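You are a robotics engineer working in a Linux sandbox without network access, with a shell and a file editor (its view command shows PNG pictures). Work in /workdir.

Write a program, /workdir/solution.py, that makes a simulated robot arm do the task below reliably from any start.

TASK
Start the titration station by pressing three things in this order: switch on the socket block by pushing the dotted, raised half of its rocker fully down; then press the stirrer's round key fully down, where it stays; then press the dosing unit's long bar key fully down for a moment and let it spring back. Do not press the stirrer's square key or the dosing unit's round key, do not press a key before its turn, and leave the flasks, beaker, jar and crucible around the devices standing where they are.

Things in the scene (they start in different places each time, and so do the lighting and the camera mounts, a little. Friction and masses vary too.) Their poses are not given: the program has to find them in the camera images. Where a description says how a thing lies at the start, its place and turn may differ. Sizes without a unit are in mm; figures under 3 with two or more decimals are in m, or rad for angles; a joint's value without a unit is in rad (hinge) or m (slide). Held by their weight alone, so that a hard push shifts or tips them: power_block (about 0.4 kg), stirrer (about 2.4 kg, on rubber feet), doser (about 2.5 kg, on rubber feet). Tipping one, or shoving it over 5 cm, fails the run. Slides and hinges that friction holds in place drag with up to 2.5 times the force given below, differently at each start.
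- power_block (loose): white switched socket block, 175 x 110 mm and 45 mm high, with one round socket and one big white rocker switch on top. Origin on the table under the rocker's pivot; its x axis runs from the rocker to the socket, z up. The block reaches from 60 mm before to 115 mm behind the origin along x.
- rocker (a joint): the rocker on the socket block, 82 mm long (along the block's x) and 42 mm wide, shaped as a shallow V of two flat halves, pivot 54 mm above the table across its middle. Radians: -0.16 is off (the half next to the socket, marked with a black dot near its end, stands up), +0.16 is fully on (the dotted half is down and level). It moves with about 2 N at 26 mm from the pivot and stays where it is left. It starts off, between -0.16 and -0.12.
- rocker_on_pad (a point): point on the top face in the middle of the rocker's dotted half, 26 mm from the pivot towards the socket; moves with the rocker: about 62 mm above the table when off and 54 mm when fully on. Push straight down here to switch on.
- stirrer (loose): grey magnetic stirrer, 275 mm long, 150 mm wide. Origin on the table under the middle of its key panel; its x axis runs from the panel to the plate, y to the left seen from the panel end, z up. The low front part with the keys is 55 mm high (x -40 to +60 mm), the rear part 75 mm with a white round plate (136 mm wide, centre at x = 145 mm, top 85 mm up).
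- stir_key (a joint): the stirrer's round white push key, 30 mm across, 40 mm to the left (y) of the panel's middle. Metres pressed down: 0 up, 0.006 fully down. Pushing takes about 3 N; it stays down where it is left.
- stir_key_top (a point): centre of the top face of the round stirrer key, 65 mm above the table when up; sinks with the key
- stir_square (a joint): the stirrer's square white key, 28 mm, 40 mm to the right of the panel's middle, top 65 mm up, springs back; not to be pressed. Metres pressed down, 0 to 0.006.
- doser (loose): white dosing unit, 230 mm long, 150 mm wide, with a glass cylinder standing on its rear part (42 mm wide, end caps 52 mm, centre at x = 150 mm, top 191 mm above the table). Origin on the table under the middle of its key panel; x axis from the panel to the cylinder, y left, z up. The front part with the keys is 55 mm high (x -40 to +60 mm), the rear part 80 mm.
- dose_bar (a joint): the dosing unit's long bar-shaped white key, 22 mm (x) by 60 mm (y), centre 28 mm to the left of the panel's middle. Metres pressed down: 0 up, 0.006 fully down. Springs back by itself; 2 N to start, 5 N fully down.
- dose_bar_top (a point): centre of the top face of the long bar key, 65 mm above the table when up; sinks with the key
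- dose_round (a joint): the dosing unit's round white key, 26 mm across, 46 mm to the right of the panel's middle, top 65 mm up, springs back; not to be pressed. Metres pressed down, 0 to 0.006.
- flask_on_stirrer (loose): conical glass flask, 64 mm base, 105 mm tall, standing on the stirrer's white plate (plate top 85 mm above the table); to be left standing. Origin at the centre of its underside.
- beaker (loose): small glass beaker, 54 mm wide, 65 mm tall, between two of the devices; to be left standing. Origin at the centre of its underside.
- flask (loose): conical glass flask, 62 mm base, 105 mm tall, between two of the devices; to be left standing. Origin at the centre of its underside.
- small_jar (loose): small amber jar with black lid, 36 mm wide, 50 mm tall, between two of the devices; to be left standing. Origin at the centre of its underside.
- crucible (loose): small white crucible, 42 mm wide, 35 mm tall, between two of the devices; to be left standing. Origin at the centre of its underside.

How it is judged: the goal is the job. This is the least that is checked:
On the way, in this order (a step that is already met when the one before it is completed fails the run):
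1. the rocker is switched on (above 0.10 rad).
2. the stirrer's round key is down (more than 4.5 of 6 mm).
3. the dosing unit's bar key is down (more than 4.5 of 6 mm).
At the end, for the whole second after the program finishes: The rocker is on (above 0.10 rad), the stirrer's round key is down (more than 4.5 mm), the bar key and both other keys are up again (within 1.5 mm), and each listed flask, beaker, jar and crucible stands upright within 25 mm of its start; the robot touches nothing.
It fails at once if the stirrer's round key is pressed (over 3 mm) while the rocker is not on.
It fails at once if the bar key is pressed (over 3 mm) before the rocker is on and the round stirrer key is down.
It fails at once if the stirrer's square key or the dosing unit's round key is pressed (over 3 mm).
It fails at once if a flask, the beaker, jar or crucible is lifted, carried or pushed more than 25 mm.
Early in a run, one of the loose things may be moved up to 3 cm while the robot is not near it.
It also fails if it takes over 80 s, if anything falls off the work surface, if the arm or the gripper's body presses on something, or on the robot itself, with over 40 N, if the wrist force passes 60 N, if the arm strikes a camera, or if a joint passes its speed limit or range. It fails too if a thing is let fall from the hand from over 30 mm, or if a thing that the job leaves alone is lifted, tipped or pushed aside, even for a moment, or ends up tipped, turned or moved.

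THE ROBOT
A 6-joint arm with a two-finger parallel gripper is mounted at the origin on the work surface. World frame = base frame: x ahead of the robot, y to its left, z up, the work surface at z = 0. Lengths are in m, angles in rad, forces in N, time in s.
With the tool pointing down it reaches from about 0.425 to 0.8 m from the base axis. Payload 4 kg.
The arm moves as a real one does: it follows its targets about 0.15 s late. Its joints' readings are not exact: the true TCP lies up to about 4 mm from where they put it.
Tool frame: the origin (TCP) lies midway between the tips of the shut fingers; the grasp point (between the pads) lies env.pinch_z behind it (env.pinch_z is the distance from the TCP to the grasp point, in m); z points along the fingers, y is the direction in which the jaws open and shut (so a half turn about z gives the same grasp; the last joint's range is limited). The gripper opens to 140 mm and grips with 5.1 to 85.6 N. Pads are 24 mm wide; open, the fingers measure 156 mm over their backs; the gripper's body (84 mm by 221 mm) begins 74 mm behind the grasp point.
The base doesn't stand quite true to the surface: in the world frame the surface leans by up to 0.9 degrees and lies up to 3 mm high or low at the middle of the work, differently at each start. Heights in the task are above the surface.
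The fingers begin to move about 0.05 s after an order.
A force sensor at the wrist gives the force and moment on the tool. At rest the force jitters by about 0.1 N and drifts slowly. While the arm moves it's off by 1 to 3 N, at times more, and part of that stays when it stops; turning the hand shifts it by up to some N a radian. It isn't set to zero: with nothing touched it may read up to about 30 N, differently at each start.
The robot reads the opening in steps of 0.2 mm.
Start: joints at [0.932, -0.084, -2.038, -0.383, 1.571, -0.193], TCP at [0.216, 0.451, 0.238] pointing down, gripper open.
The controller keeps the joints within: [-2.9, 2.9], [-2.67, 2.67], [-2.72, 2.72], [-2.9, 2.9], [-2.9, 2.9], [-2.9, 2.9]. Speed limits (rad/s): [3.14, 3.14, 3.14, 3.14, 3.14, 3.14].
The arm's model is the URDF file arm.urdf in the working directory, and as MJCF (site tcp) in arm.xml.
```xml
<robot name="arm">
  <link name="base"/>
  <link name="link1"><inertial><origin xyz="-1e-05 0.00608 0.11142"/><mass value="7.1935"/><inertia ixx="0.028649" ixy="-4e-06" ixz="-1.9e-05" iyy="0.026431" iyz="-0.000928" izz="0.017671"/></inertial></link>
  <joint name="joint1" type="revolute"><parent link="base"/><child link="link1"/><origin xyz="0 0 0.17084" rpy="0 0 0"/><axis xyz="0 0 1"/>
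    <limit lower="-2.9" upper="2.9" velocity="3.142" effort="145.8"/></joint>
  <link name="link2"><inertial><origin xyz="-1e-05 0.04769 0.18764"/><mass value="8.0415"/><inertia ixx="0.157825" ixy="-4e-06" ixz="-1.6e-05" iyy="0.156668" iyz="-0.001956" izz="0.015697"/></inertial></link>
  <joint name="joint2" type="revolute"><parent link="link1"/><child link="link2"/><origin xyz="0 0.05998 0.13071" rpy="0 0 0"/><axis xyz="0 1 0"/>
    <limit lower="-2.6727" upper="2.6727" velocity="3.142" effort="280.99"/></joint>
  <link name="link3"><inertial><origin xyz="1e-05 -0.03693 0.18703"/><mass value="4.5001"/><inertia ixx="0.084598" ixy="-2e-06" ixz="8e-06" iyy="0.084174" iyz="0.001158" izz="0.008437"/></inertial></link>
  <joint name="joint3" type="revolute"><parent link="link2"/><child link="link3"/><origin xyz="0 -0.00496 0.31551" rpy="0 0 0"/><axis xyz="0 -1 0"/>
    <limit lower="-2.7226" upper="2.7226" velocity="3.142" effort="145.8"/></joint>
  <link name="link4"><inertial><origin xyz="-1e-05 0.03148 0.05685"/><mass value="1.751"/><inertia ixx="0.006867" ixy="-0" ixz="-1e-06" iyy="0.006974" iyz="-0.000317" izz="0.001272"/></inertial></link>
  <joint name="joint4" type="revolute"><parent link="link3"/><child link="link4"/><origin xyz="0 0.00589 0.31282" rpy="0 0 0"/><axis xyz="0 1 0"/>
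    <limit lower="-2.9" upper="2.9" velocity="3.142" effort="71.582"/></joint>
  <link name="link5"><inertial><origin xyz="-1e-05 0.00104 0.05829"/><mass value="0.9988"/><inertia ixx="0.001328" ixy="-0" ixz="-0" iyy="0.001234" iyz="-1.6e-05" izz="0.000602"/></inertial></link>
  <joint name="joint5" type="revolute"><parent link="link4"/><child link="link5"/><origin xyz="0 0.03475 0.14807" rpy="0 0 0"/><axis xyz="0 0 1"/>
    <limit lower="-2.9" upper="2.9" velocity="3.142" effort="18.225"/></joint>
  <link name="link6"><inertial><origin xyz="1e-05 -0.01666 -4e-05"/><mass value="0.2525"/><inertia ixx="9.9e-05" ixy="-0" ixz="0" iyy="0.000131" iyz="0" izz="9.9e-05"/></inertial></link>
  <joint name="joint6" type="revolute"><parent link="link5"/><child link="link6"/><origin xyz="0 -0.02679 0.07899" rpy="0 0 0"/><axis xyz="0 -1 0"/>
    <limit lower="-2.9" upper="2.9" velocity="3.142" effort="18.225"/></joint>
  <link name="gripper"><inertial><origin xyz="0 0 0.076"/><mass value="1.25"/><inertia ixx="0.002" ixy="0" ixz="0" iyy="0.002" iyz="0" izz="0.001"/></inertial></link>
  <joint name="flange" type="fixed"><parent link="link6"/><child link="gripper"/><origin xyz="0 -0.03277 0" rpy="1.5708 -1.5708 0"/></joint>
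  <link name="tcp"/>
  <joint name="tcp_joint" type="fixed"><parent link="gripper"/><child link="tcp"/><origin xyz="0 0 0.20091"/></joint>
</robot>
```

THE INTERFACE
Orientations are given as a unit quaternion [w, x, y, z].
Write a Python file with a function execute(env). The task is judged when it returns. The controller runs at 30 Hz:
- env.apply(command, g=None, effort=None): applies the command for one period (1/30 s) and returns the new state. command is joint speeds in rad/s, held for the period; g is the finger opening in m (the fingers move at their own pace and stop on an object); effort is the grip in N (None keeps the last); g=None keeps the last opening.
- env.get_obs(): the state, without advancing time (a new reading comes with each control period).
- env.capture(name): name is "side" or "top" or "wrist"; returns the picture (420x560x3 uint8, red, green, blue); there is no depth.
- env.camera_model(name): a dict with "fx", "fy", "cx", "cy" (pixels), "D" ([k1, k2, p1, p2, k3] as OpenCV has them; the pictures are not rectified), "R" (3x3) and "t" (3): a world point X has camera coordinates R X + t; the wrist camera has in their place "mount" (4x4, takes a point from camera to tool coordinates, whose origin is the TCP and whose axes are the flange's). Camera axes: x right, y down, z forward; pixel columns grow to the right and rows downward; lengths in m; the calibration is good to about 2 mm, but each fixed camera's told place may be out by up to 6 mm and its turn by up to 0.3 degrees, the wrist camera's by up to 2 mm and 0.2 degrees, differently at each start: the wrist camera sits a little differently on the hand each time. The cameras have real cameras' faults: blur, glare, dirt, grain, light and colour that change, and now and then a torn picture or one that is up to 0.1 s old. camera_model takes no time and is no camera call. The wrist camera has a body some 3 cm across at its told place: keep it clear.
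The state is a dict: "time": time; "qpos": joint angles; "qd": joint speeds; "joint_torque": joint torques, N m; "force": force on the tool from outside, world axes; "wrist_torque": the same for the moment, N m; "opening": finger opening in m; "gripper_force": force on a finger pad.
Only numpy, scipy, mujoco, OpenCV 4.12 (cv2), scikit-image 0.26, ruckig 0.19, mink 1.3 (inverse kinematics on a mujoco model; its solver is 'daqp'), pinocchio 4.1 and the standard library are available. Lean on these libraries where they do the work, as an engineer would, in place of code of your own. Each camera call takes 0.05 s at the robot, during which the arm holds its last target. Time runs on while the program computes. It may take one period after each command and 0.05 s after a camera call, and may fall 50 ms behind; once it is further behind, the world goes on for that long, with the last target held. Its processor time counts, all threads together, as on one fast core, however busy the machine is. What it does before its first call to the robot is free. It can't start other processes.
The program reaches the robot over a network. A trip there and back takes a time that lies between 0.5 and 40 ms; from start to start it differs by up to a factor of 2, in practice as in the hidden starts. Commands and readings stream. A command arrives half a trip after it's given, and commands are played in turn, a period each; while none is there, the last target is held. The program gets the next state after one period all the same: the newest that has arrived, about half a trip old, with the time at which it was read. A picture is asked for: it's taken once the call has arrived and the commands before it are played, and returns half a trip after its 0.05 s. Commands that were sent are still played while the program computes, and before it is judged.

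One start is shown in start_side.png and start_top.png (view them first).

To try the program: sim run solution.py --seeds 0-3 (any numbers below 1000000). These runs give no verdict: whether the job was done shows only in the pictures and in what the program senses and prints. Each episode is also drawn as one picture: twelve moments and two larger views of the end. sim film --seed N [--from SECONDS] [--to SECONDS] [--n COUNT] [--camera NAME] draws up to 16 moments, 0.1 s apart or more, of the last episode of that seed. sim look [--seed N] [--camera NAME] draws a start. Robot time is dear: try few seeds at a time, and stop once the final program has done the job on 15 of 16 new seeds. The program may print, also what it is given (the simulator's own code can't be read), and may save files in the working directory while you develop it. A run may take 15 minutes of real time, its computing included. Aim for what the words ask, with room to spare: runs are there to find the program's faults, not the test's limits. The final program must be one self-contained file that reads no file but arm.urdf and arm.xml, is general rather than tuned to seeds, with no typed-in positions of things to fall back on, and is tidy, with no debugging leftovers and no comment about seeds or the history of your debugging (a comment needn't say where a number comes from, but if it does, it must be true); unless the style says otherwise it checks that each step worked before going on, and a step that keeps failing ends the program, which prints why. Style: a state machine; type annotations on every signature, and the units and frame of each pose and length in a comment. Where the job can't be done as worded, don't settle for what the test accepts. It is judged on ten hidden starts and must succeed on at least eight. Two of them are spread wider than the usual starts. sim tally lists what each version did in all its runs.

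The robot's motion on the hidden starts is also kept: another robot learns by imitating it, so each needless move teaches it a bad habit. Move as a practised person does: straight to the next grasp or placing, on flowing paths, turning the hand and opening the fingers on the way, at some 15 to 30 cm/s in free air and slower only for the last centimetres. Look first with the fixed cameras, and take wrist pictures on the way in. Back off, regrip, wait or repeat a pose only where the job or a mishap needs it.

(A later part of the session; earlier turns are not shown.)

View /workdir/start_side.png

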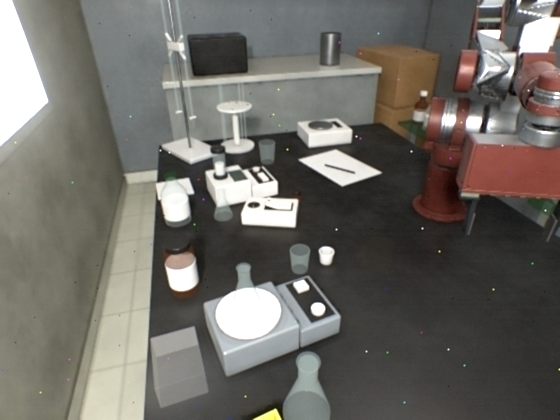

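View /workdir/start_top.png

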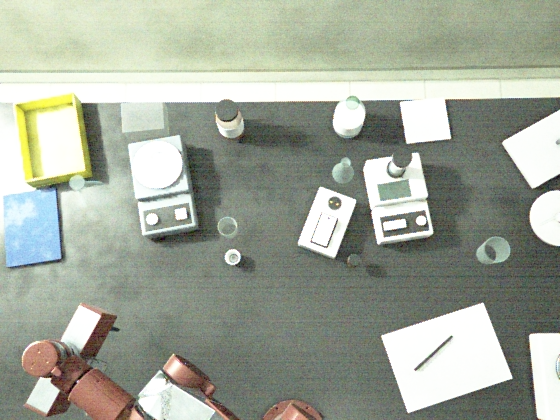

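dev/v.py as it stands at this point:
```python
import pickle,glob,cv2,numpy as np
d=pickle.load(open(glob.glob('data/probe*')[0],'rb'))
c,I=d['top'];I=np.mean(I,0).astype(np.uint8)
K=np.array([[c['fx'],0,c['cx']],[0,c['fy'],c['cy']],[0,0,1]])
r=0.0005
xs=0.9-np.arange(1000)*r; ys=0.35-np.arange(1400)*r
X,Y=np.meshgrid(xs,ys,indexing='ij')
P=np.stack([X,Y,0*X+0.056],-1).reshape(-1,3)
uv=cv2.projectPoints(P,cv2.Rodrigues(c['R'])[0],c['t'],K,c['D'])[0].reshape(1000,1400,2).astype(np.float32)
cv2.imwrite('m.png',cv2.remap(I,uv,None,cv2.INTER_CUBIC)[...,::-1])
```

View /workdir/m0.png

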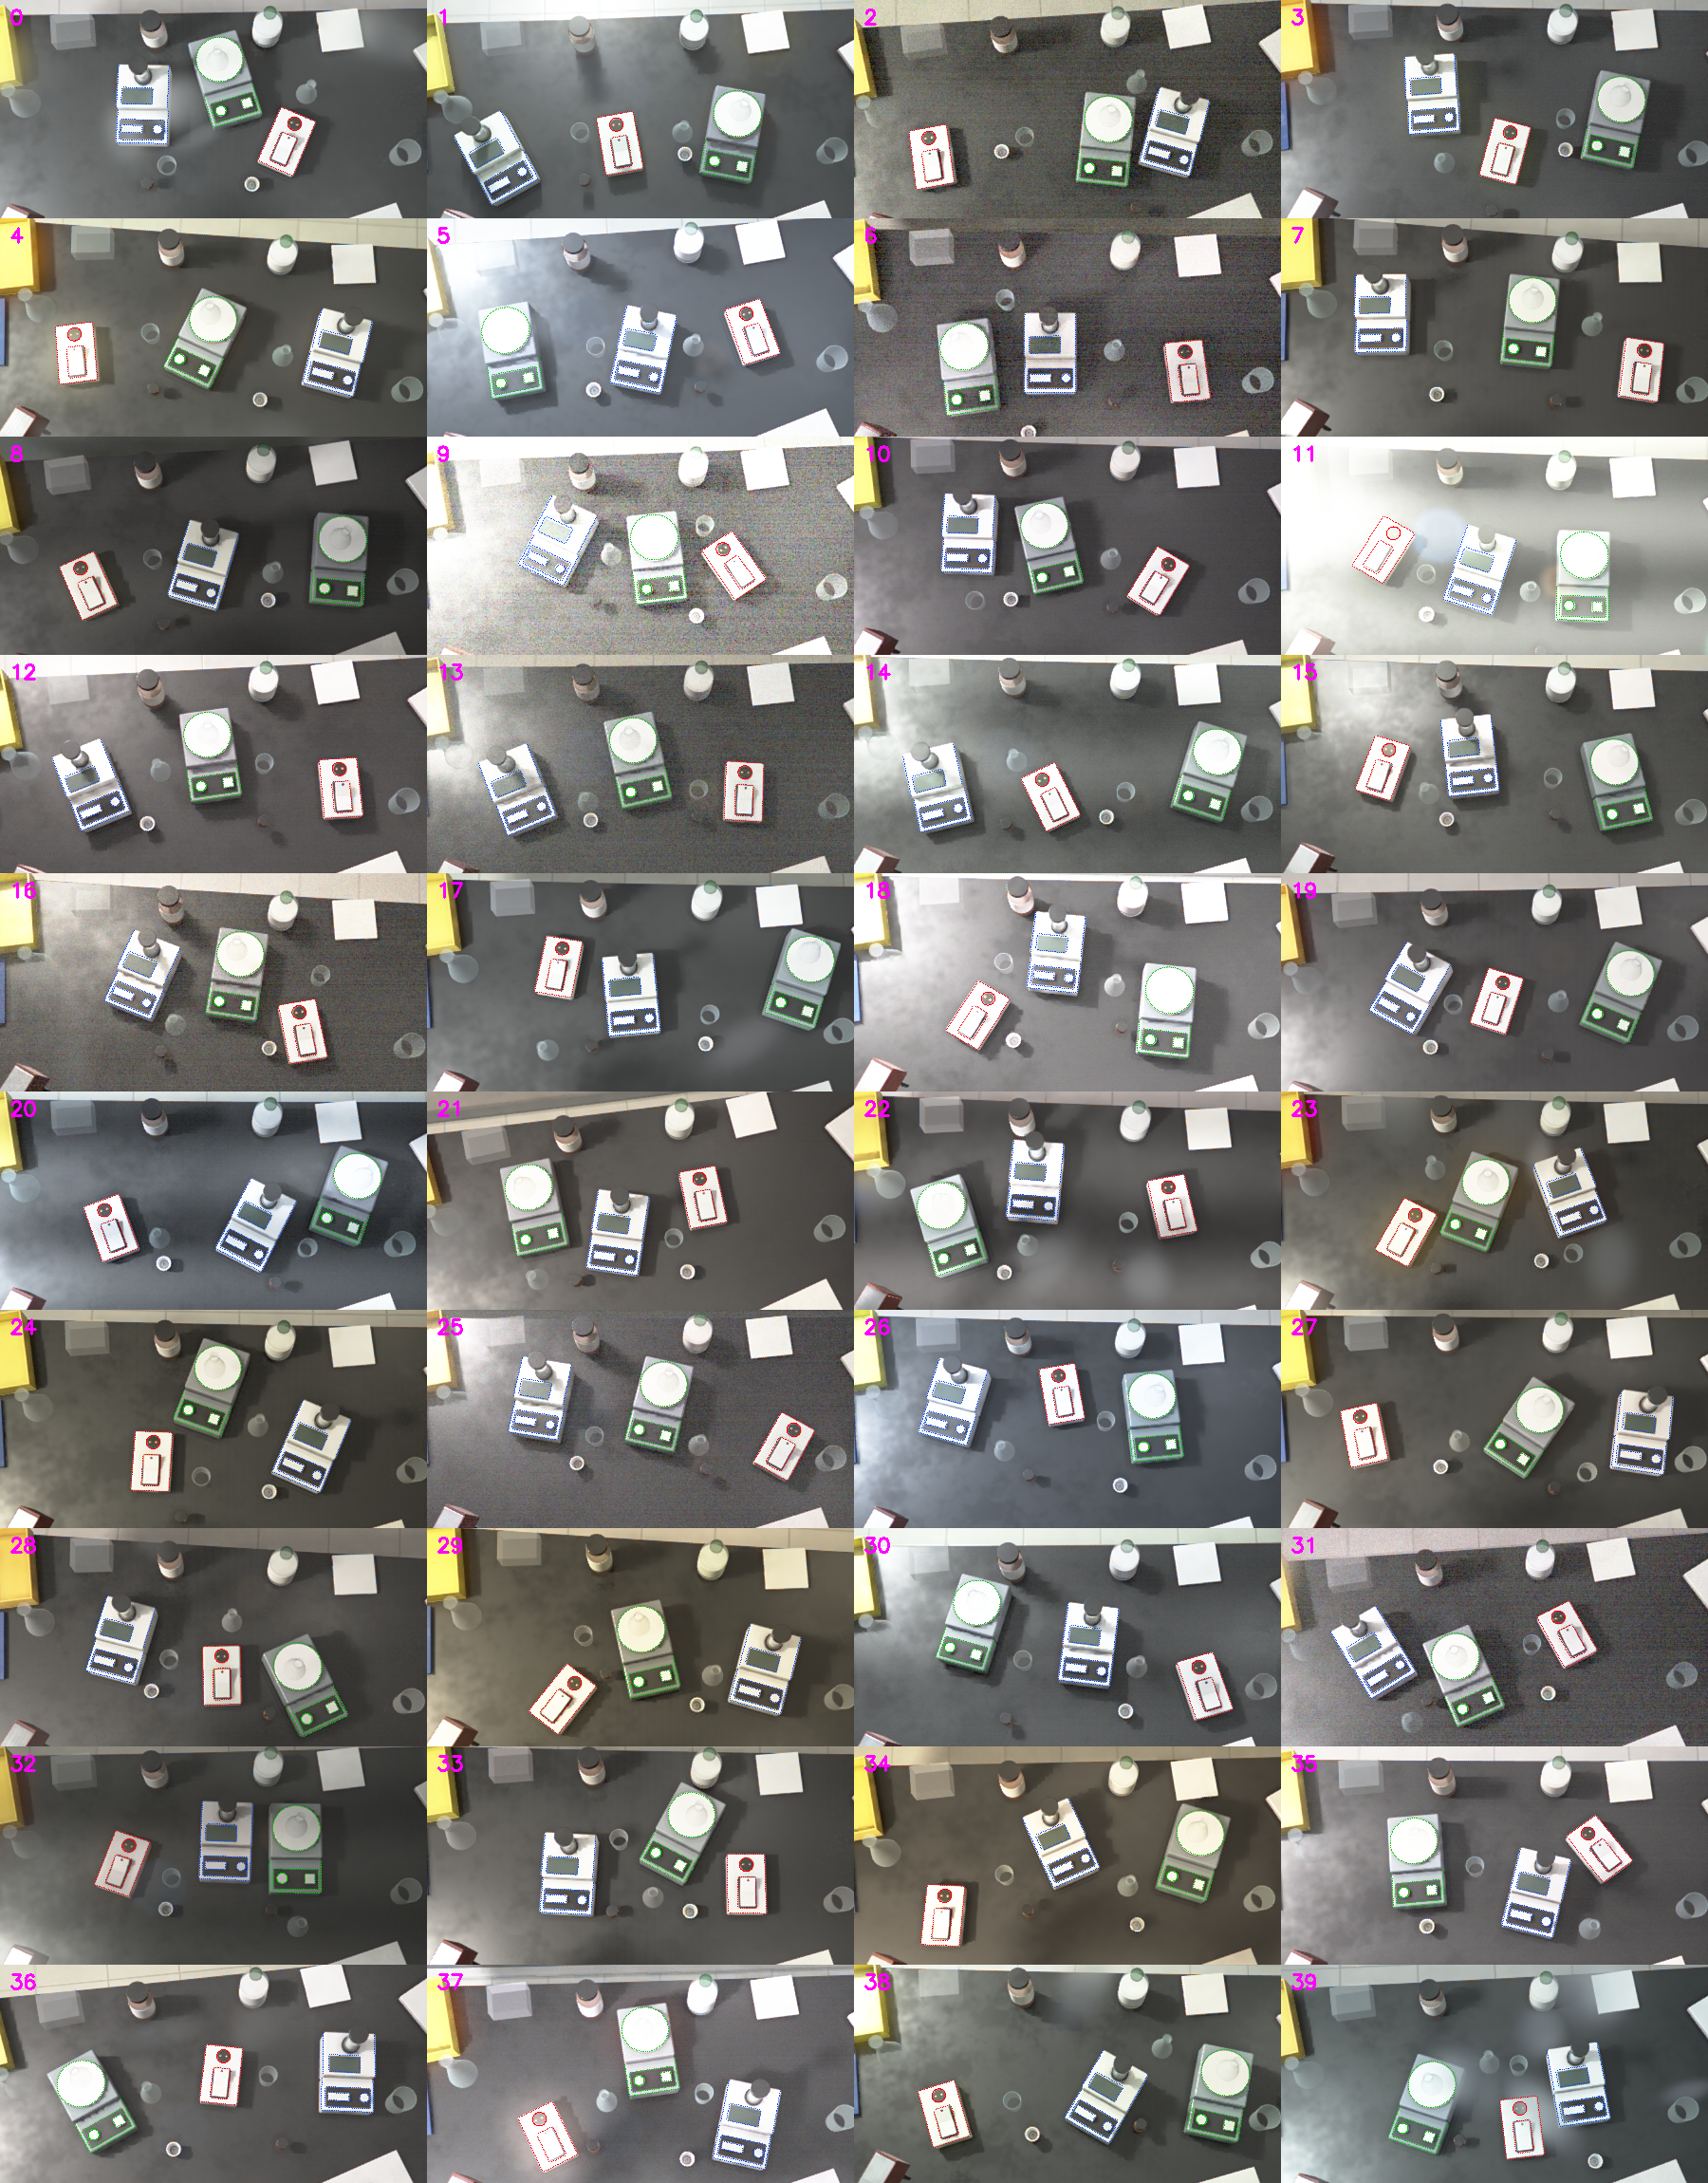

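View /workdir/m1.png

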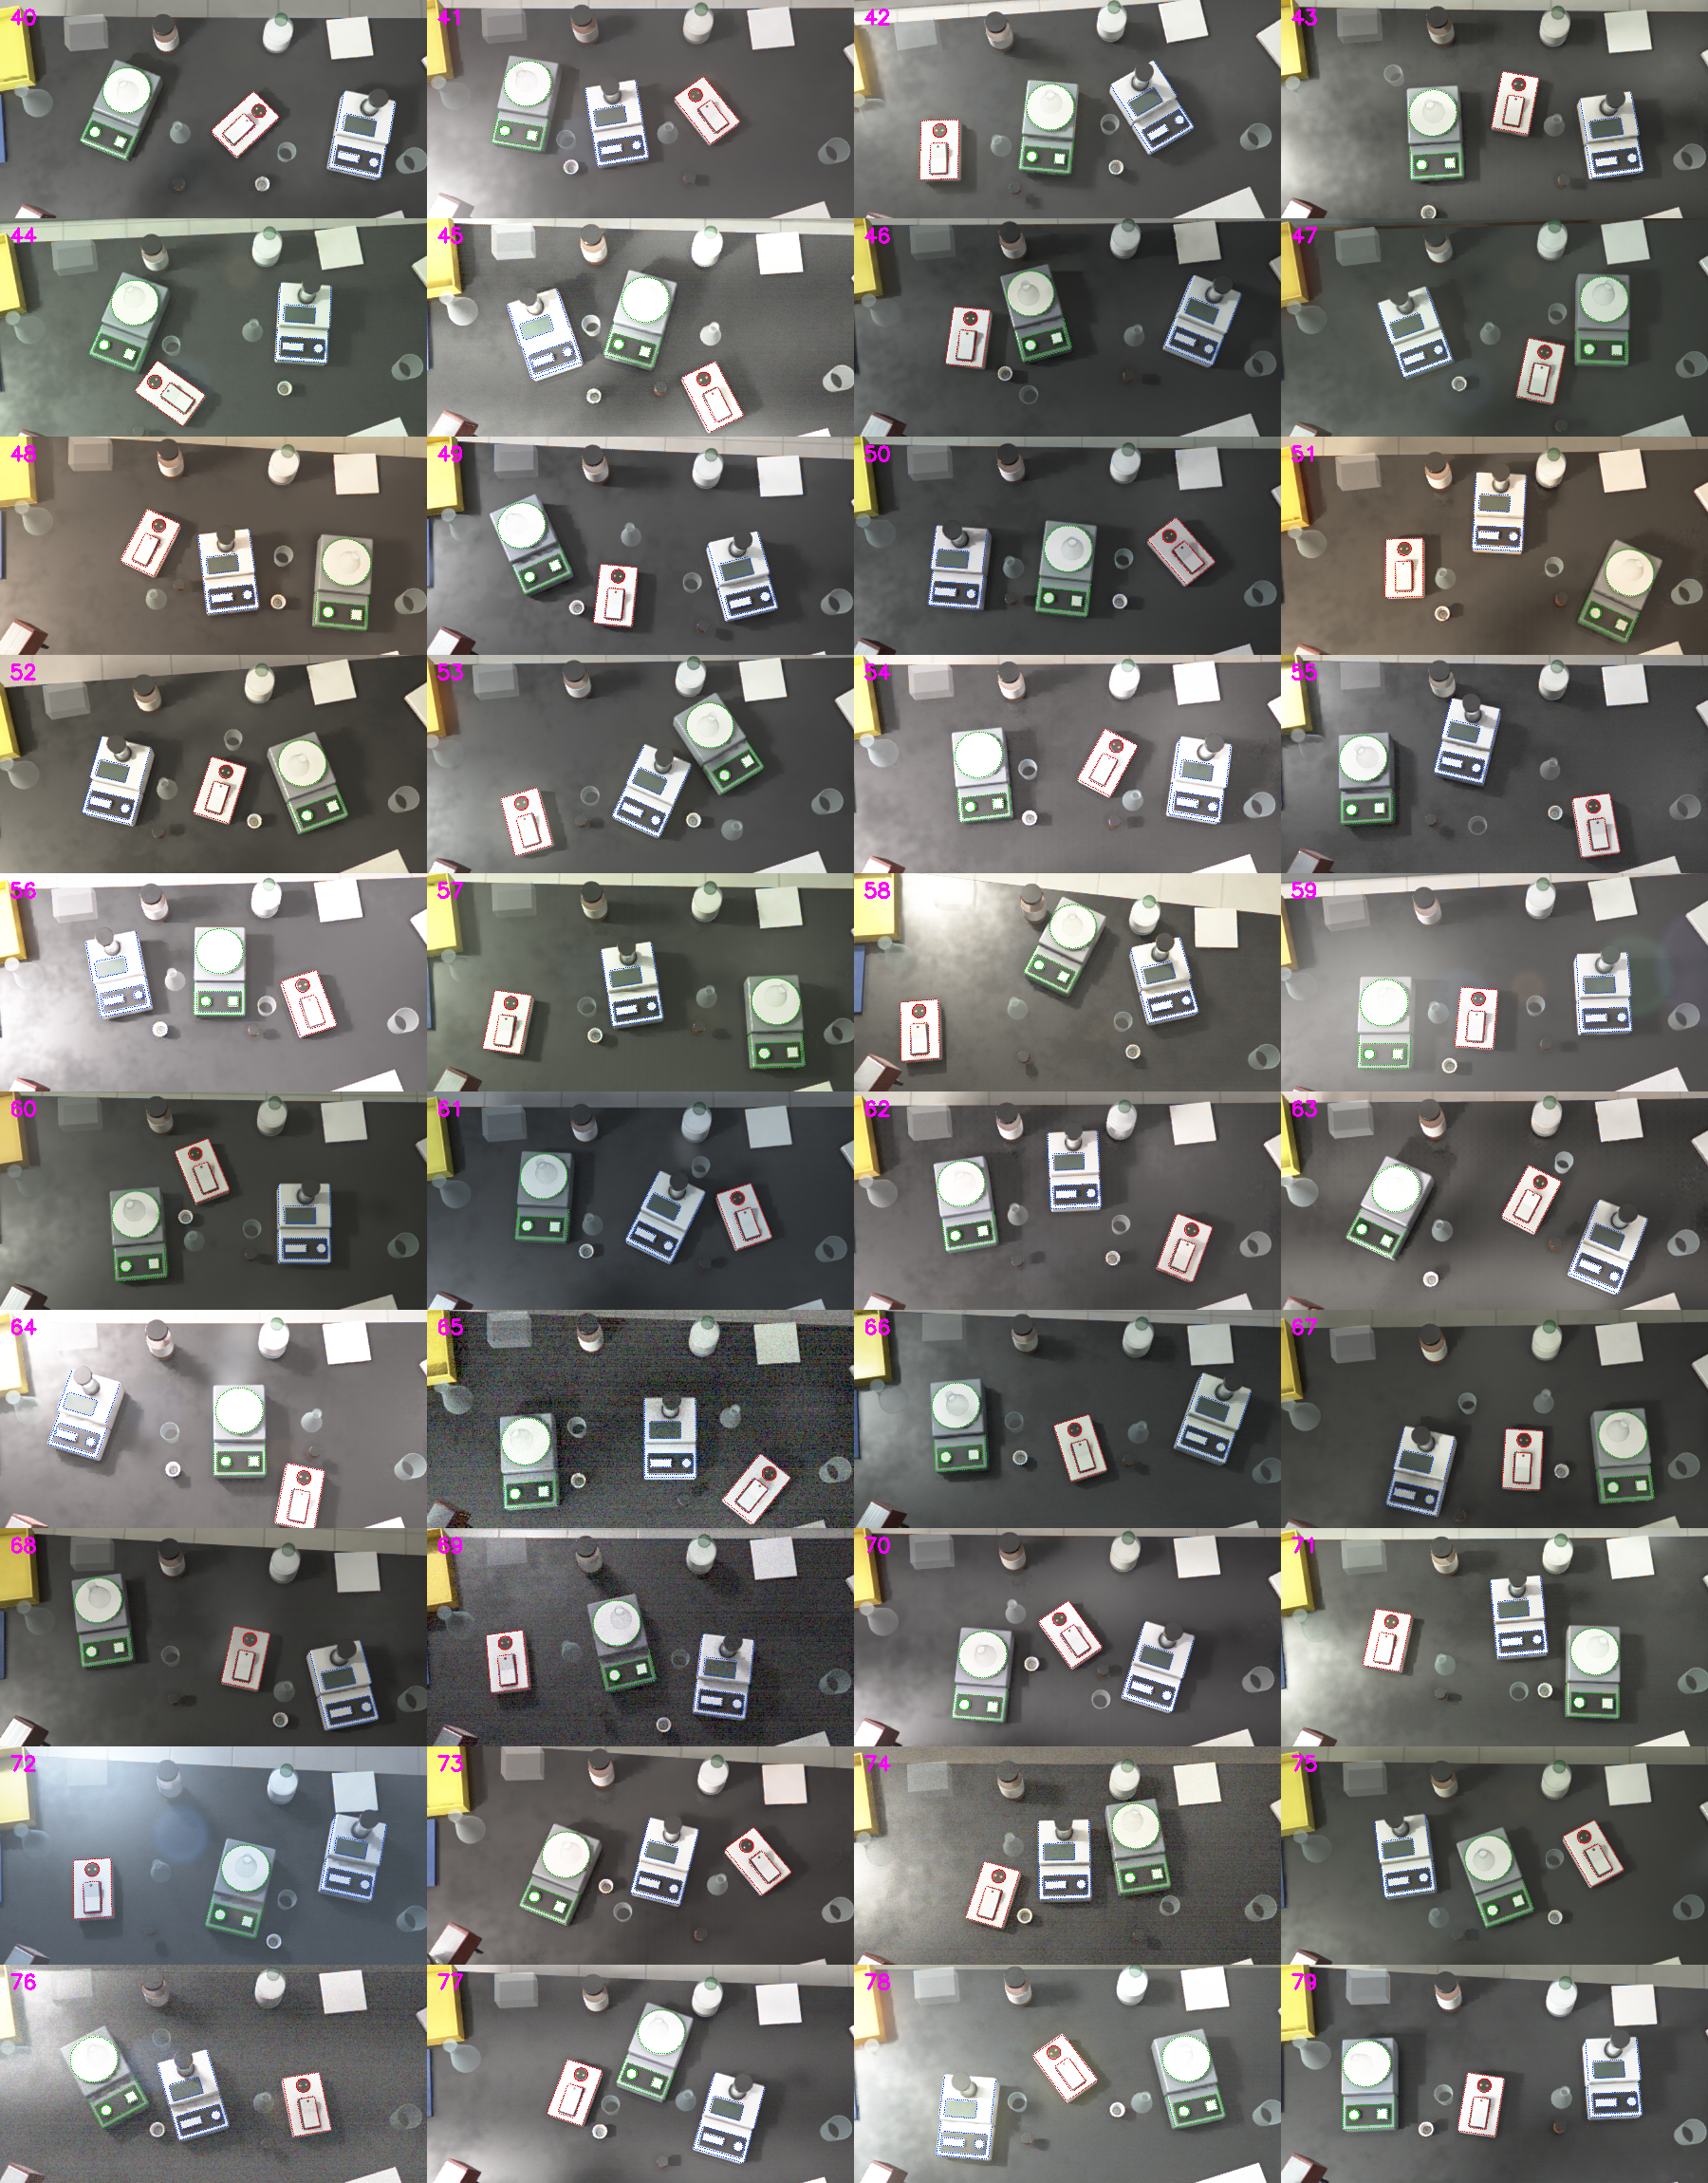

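```bash
cd /workdir; python - <<'E'
import pickle,glob,numpy as np,cv2
d=pickle.load(open(glob.glob('data/probe*')[0],'rb'))
def ray(n,uv):
    c=d[n][0];K=np.array([[c['fx'],0,c['cx']],[0,c['fy'],c['cy']],[0,0,1]])
    x=cv2.undistortPoints(np.array([[uv]],float),K,c['D'])[0,0];return -c['R'].T@c['t'],c['R'].T@np.r_[x,1]
for a,b in [((219,106),(172,243)),((344,98),(170,176)),((488,244),(268,148))]:
  o,r=ray('top',a);o2,r2=ray('side',b)
  s=np.linalg.lstsq(np.c_[r,-r2],o2-o,rcond=None)[0];print(o+r*s[0],o2+r2*s[1])
E
OMP_NUM_THREADS=1 python -m cProfile -s tottime dev/tv.py | sed -n '17,50p'
```

```text
[0.87008641 0.16766192 0.14042492] [0.86060126 0.16945842 0.1364727 ]
[ 0.87600083 -0.17134617  0.1602081 ] [ 0.86822135 -0.17026821  0.15658309]
[ 0.48291246 -0.54472838  0.08405487] [ 0.47859701 -0.54335103  0.08284949]
         789384 function calls (770975 primitive calls) in 4.650 seconds

   Ordered by: internal time

   ncalls  tottime  percall  cumtime  percall filename:lineno(function)
       65    0.483    0.007    0.483    0.007 {built-in method scipy.fft._pocketfft.pypocketfft.c2c}
  110/107    0.280    0.003    0.289    0.003 {built-in method _imp.create_dynamic}
        1    0.259    0.259    0.259    0.259 {imwrite}
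      606    0.179    0.000    0.179    0.000 {built-in method marshal.loads}
   110/93    0.168    0.002    0.284    0.003 {built-in method _imp.exec_dynamic}
      112    0.158    0.001    0.158    0.001 {method 'conj' of 'numpy.ndarray' objects}
     1239    0.137    0.000    0.167    0.000 solution.py:200(project)
       15    0.126    0.008    1.048    0.070 solution.py:231(search)
        1    0.109    0.109    4.653    4.653 tv.py:1(<module>)
     1131    0.107    0.000    0.107    0.000 {method 'read' of '_io.BufferedReader' objects}
       65    0.094    0.001    0.098    0.002 helper.py:145(_fix_shape)
        2    0.080    0.040    0.080    0.040 {built-in method _pickle.load}
       38    0.077    0.002    0.077    0.002 {GaussianBlur}
      200    0.061    0.000    0.061    0.000 {remap}
     3473    0.053    0.000    0.053    0.000 {built-in method posix.stat}
       84    0.050    0.001    0.050    0.001 {built-in method posix.listdir}
     1133    0.047    0.000    0.047    0.000 {built-in method _io.open_code}
       12    0.042    0.003    0.042    0.003 {resize}
     1296    0.037    0.000    0.062    0.000 solution.py:83(to_world)
     3379    0.037    0.000    0.037    0.000 {method 'reduce' of 'numpy.ufunc' objects}
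       12    0.035    0.003    0.073    0.006 tv.py:7(draw)
      244    0.035    0.000    0.035    0.000 {built-in method builtins.eval}
     4256    0.032    0.000    0.032    0.000 {method 'astype' of 'numpy.ndarray' objects}
       75    0.031    0.000    0.074    0.001 solution.py:266(slopes_across)
  825/787    0.030    0.000    0.100    0.000 {built-in method builtins.__build_class__}
      408    0.029    0.000    0.029    0.000 {method 'copy' of 'numpy.ndarray' objects}
     1580    0.028    0.000    0.165    0.000 <frozen importlib._bootstrap_external>:1621(find_spec)
     1041    0.026    0.000    0.248    0.000 solution.py:290(residuals)
       76    0.024    0.000    0.024    0.000 {Sobel}
```

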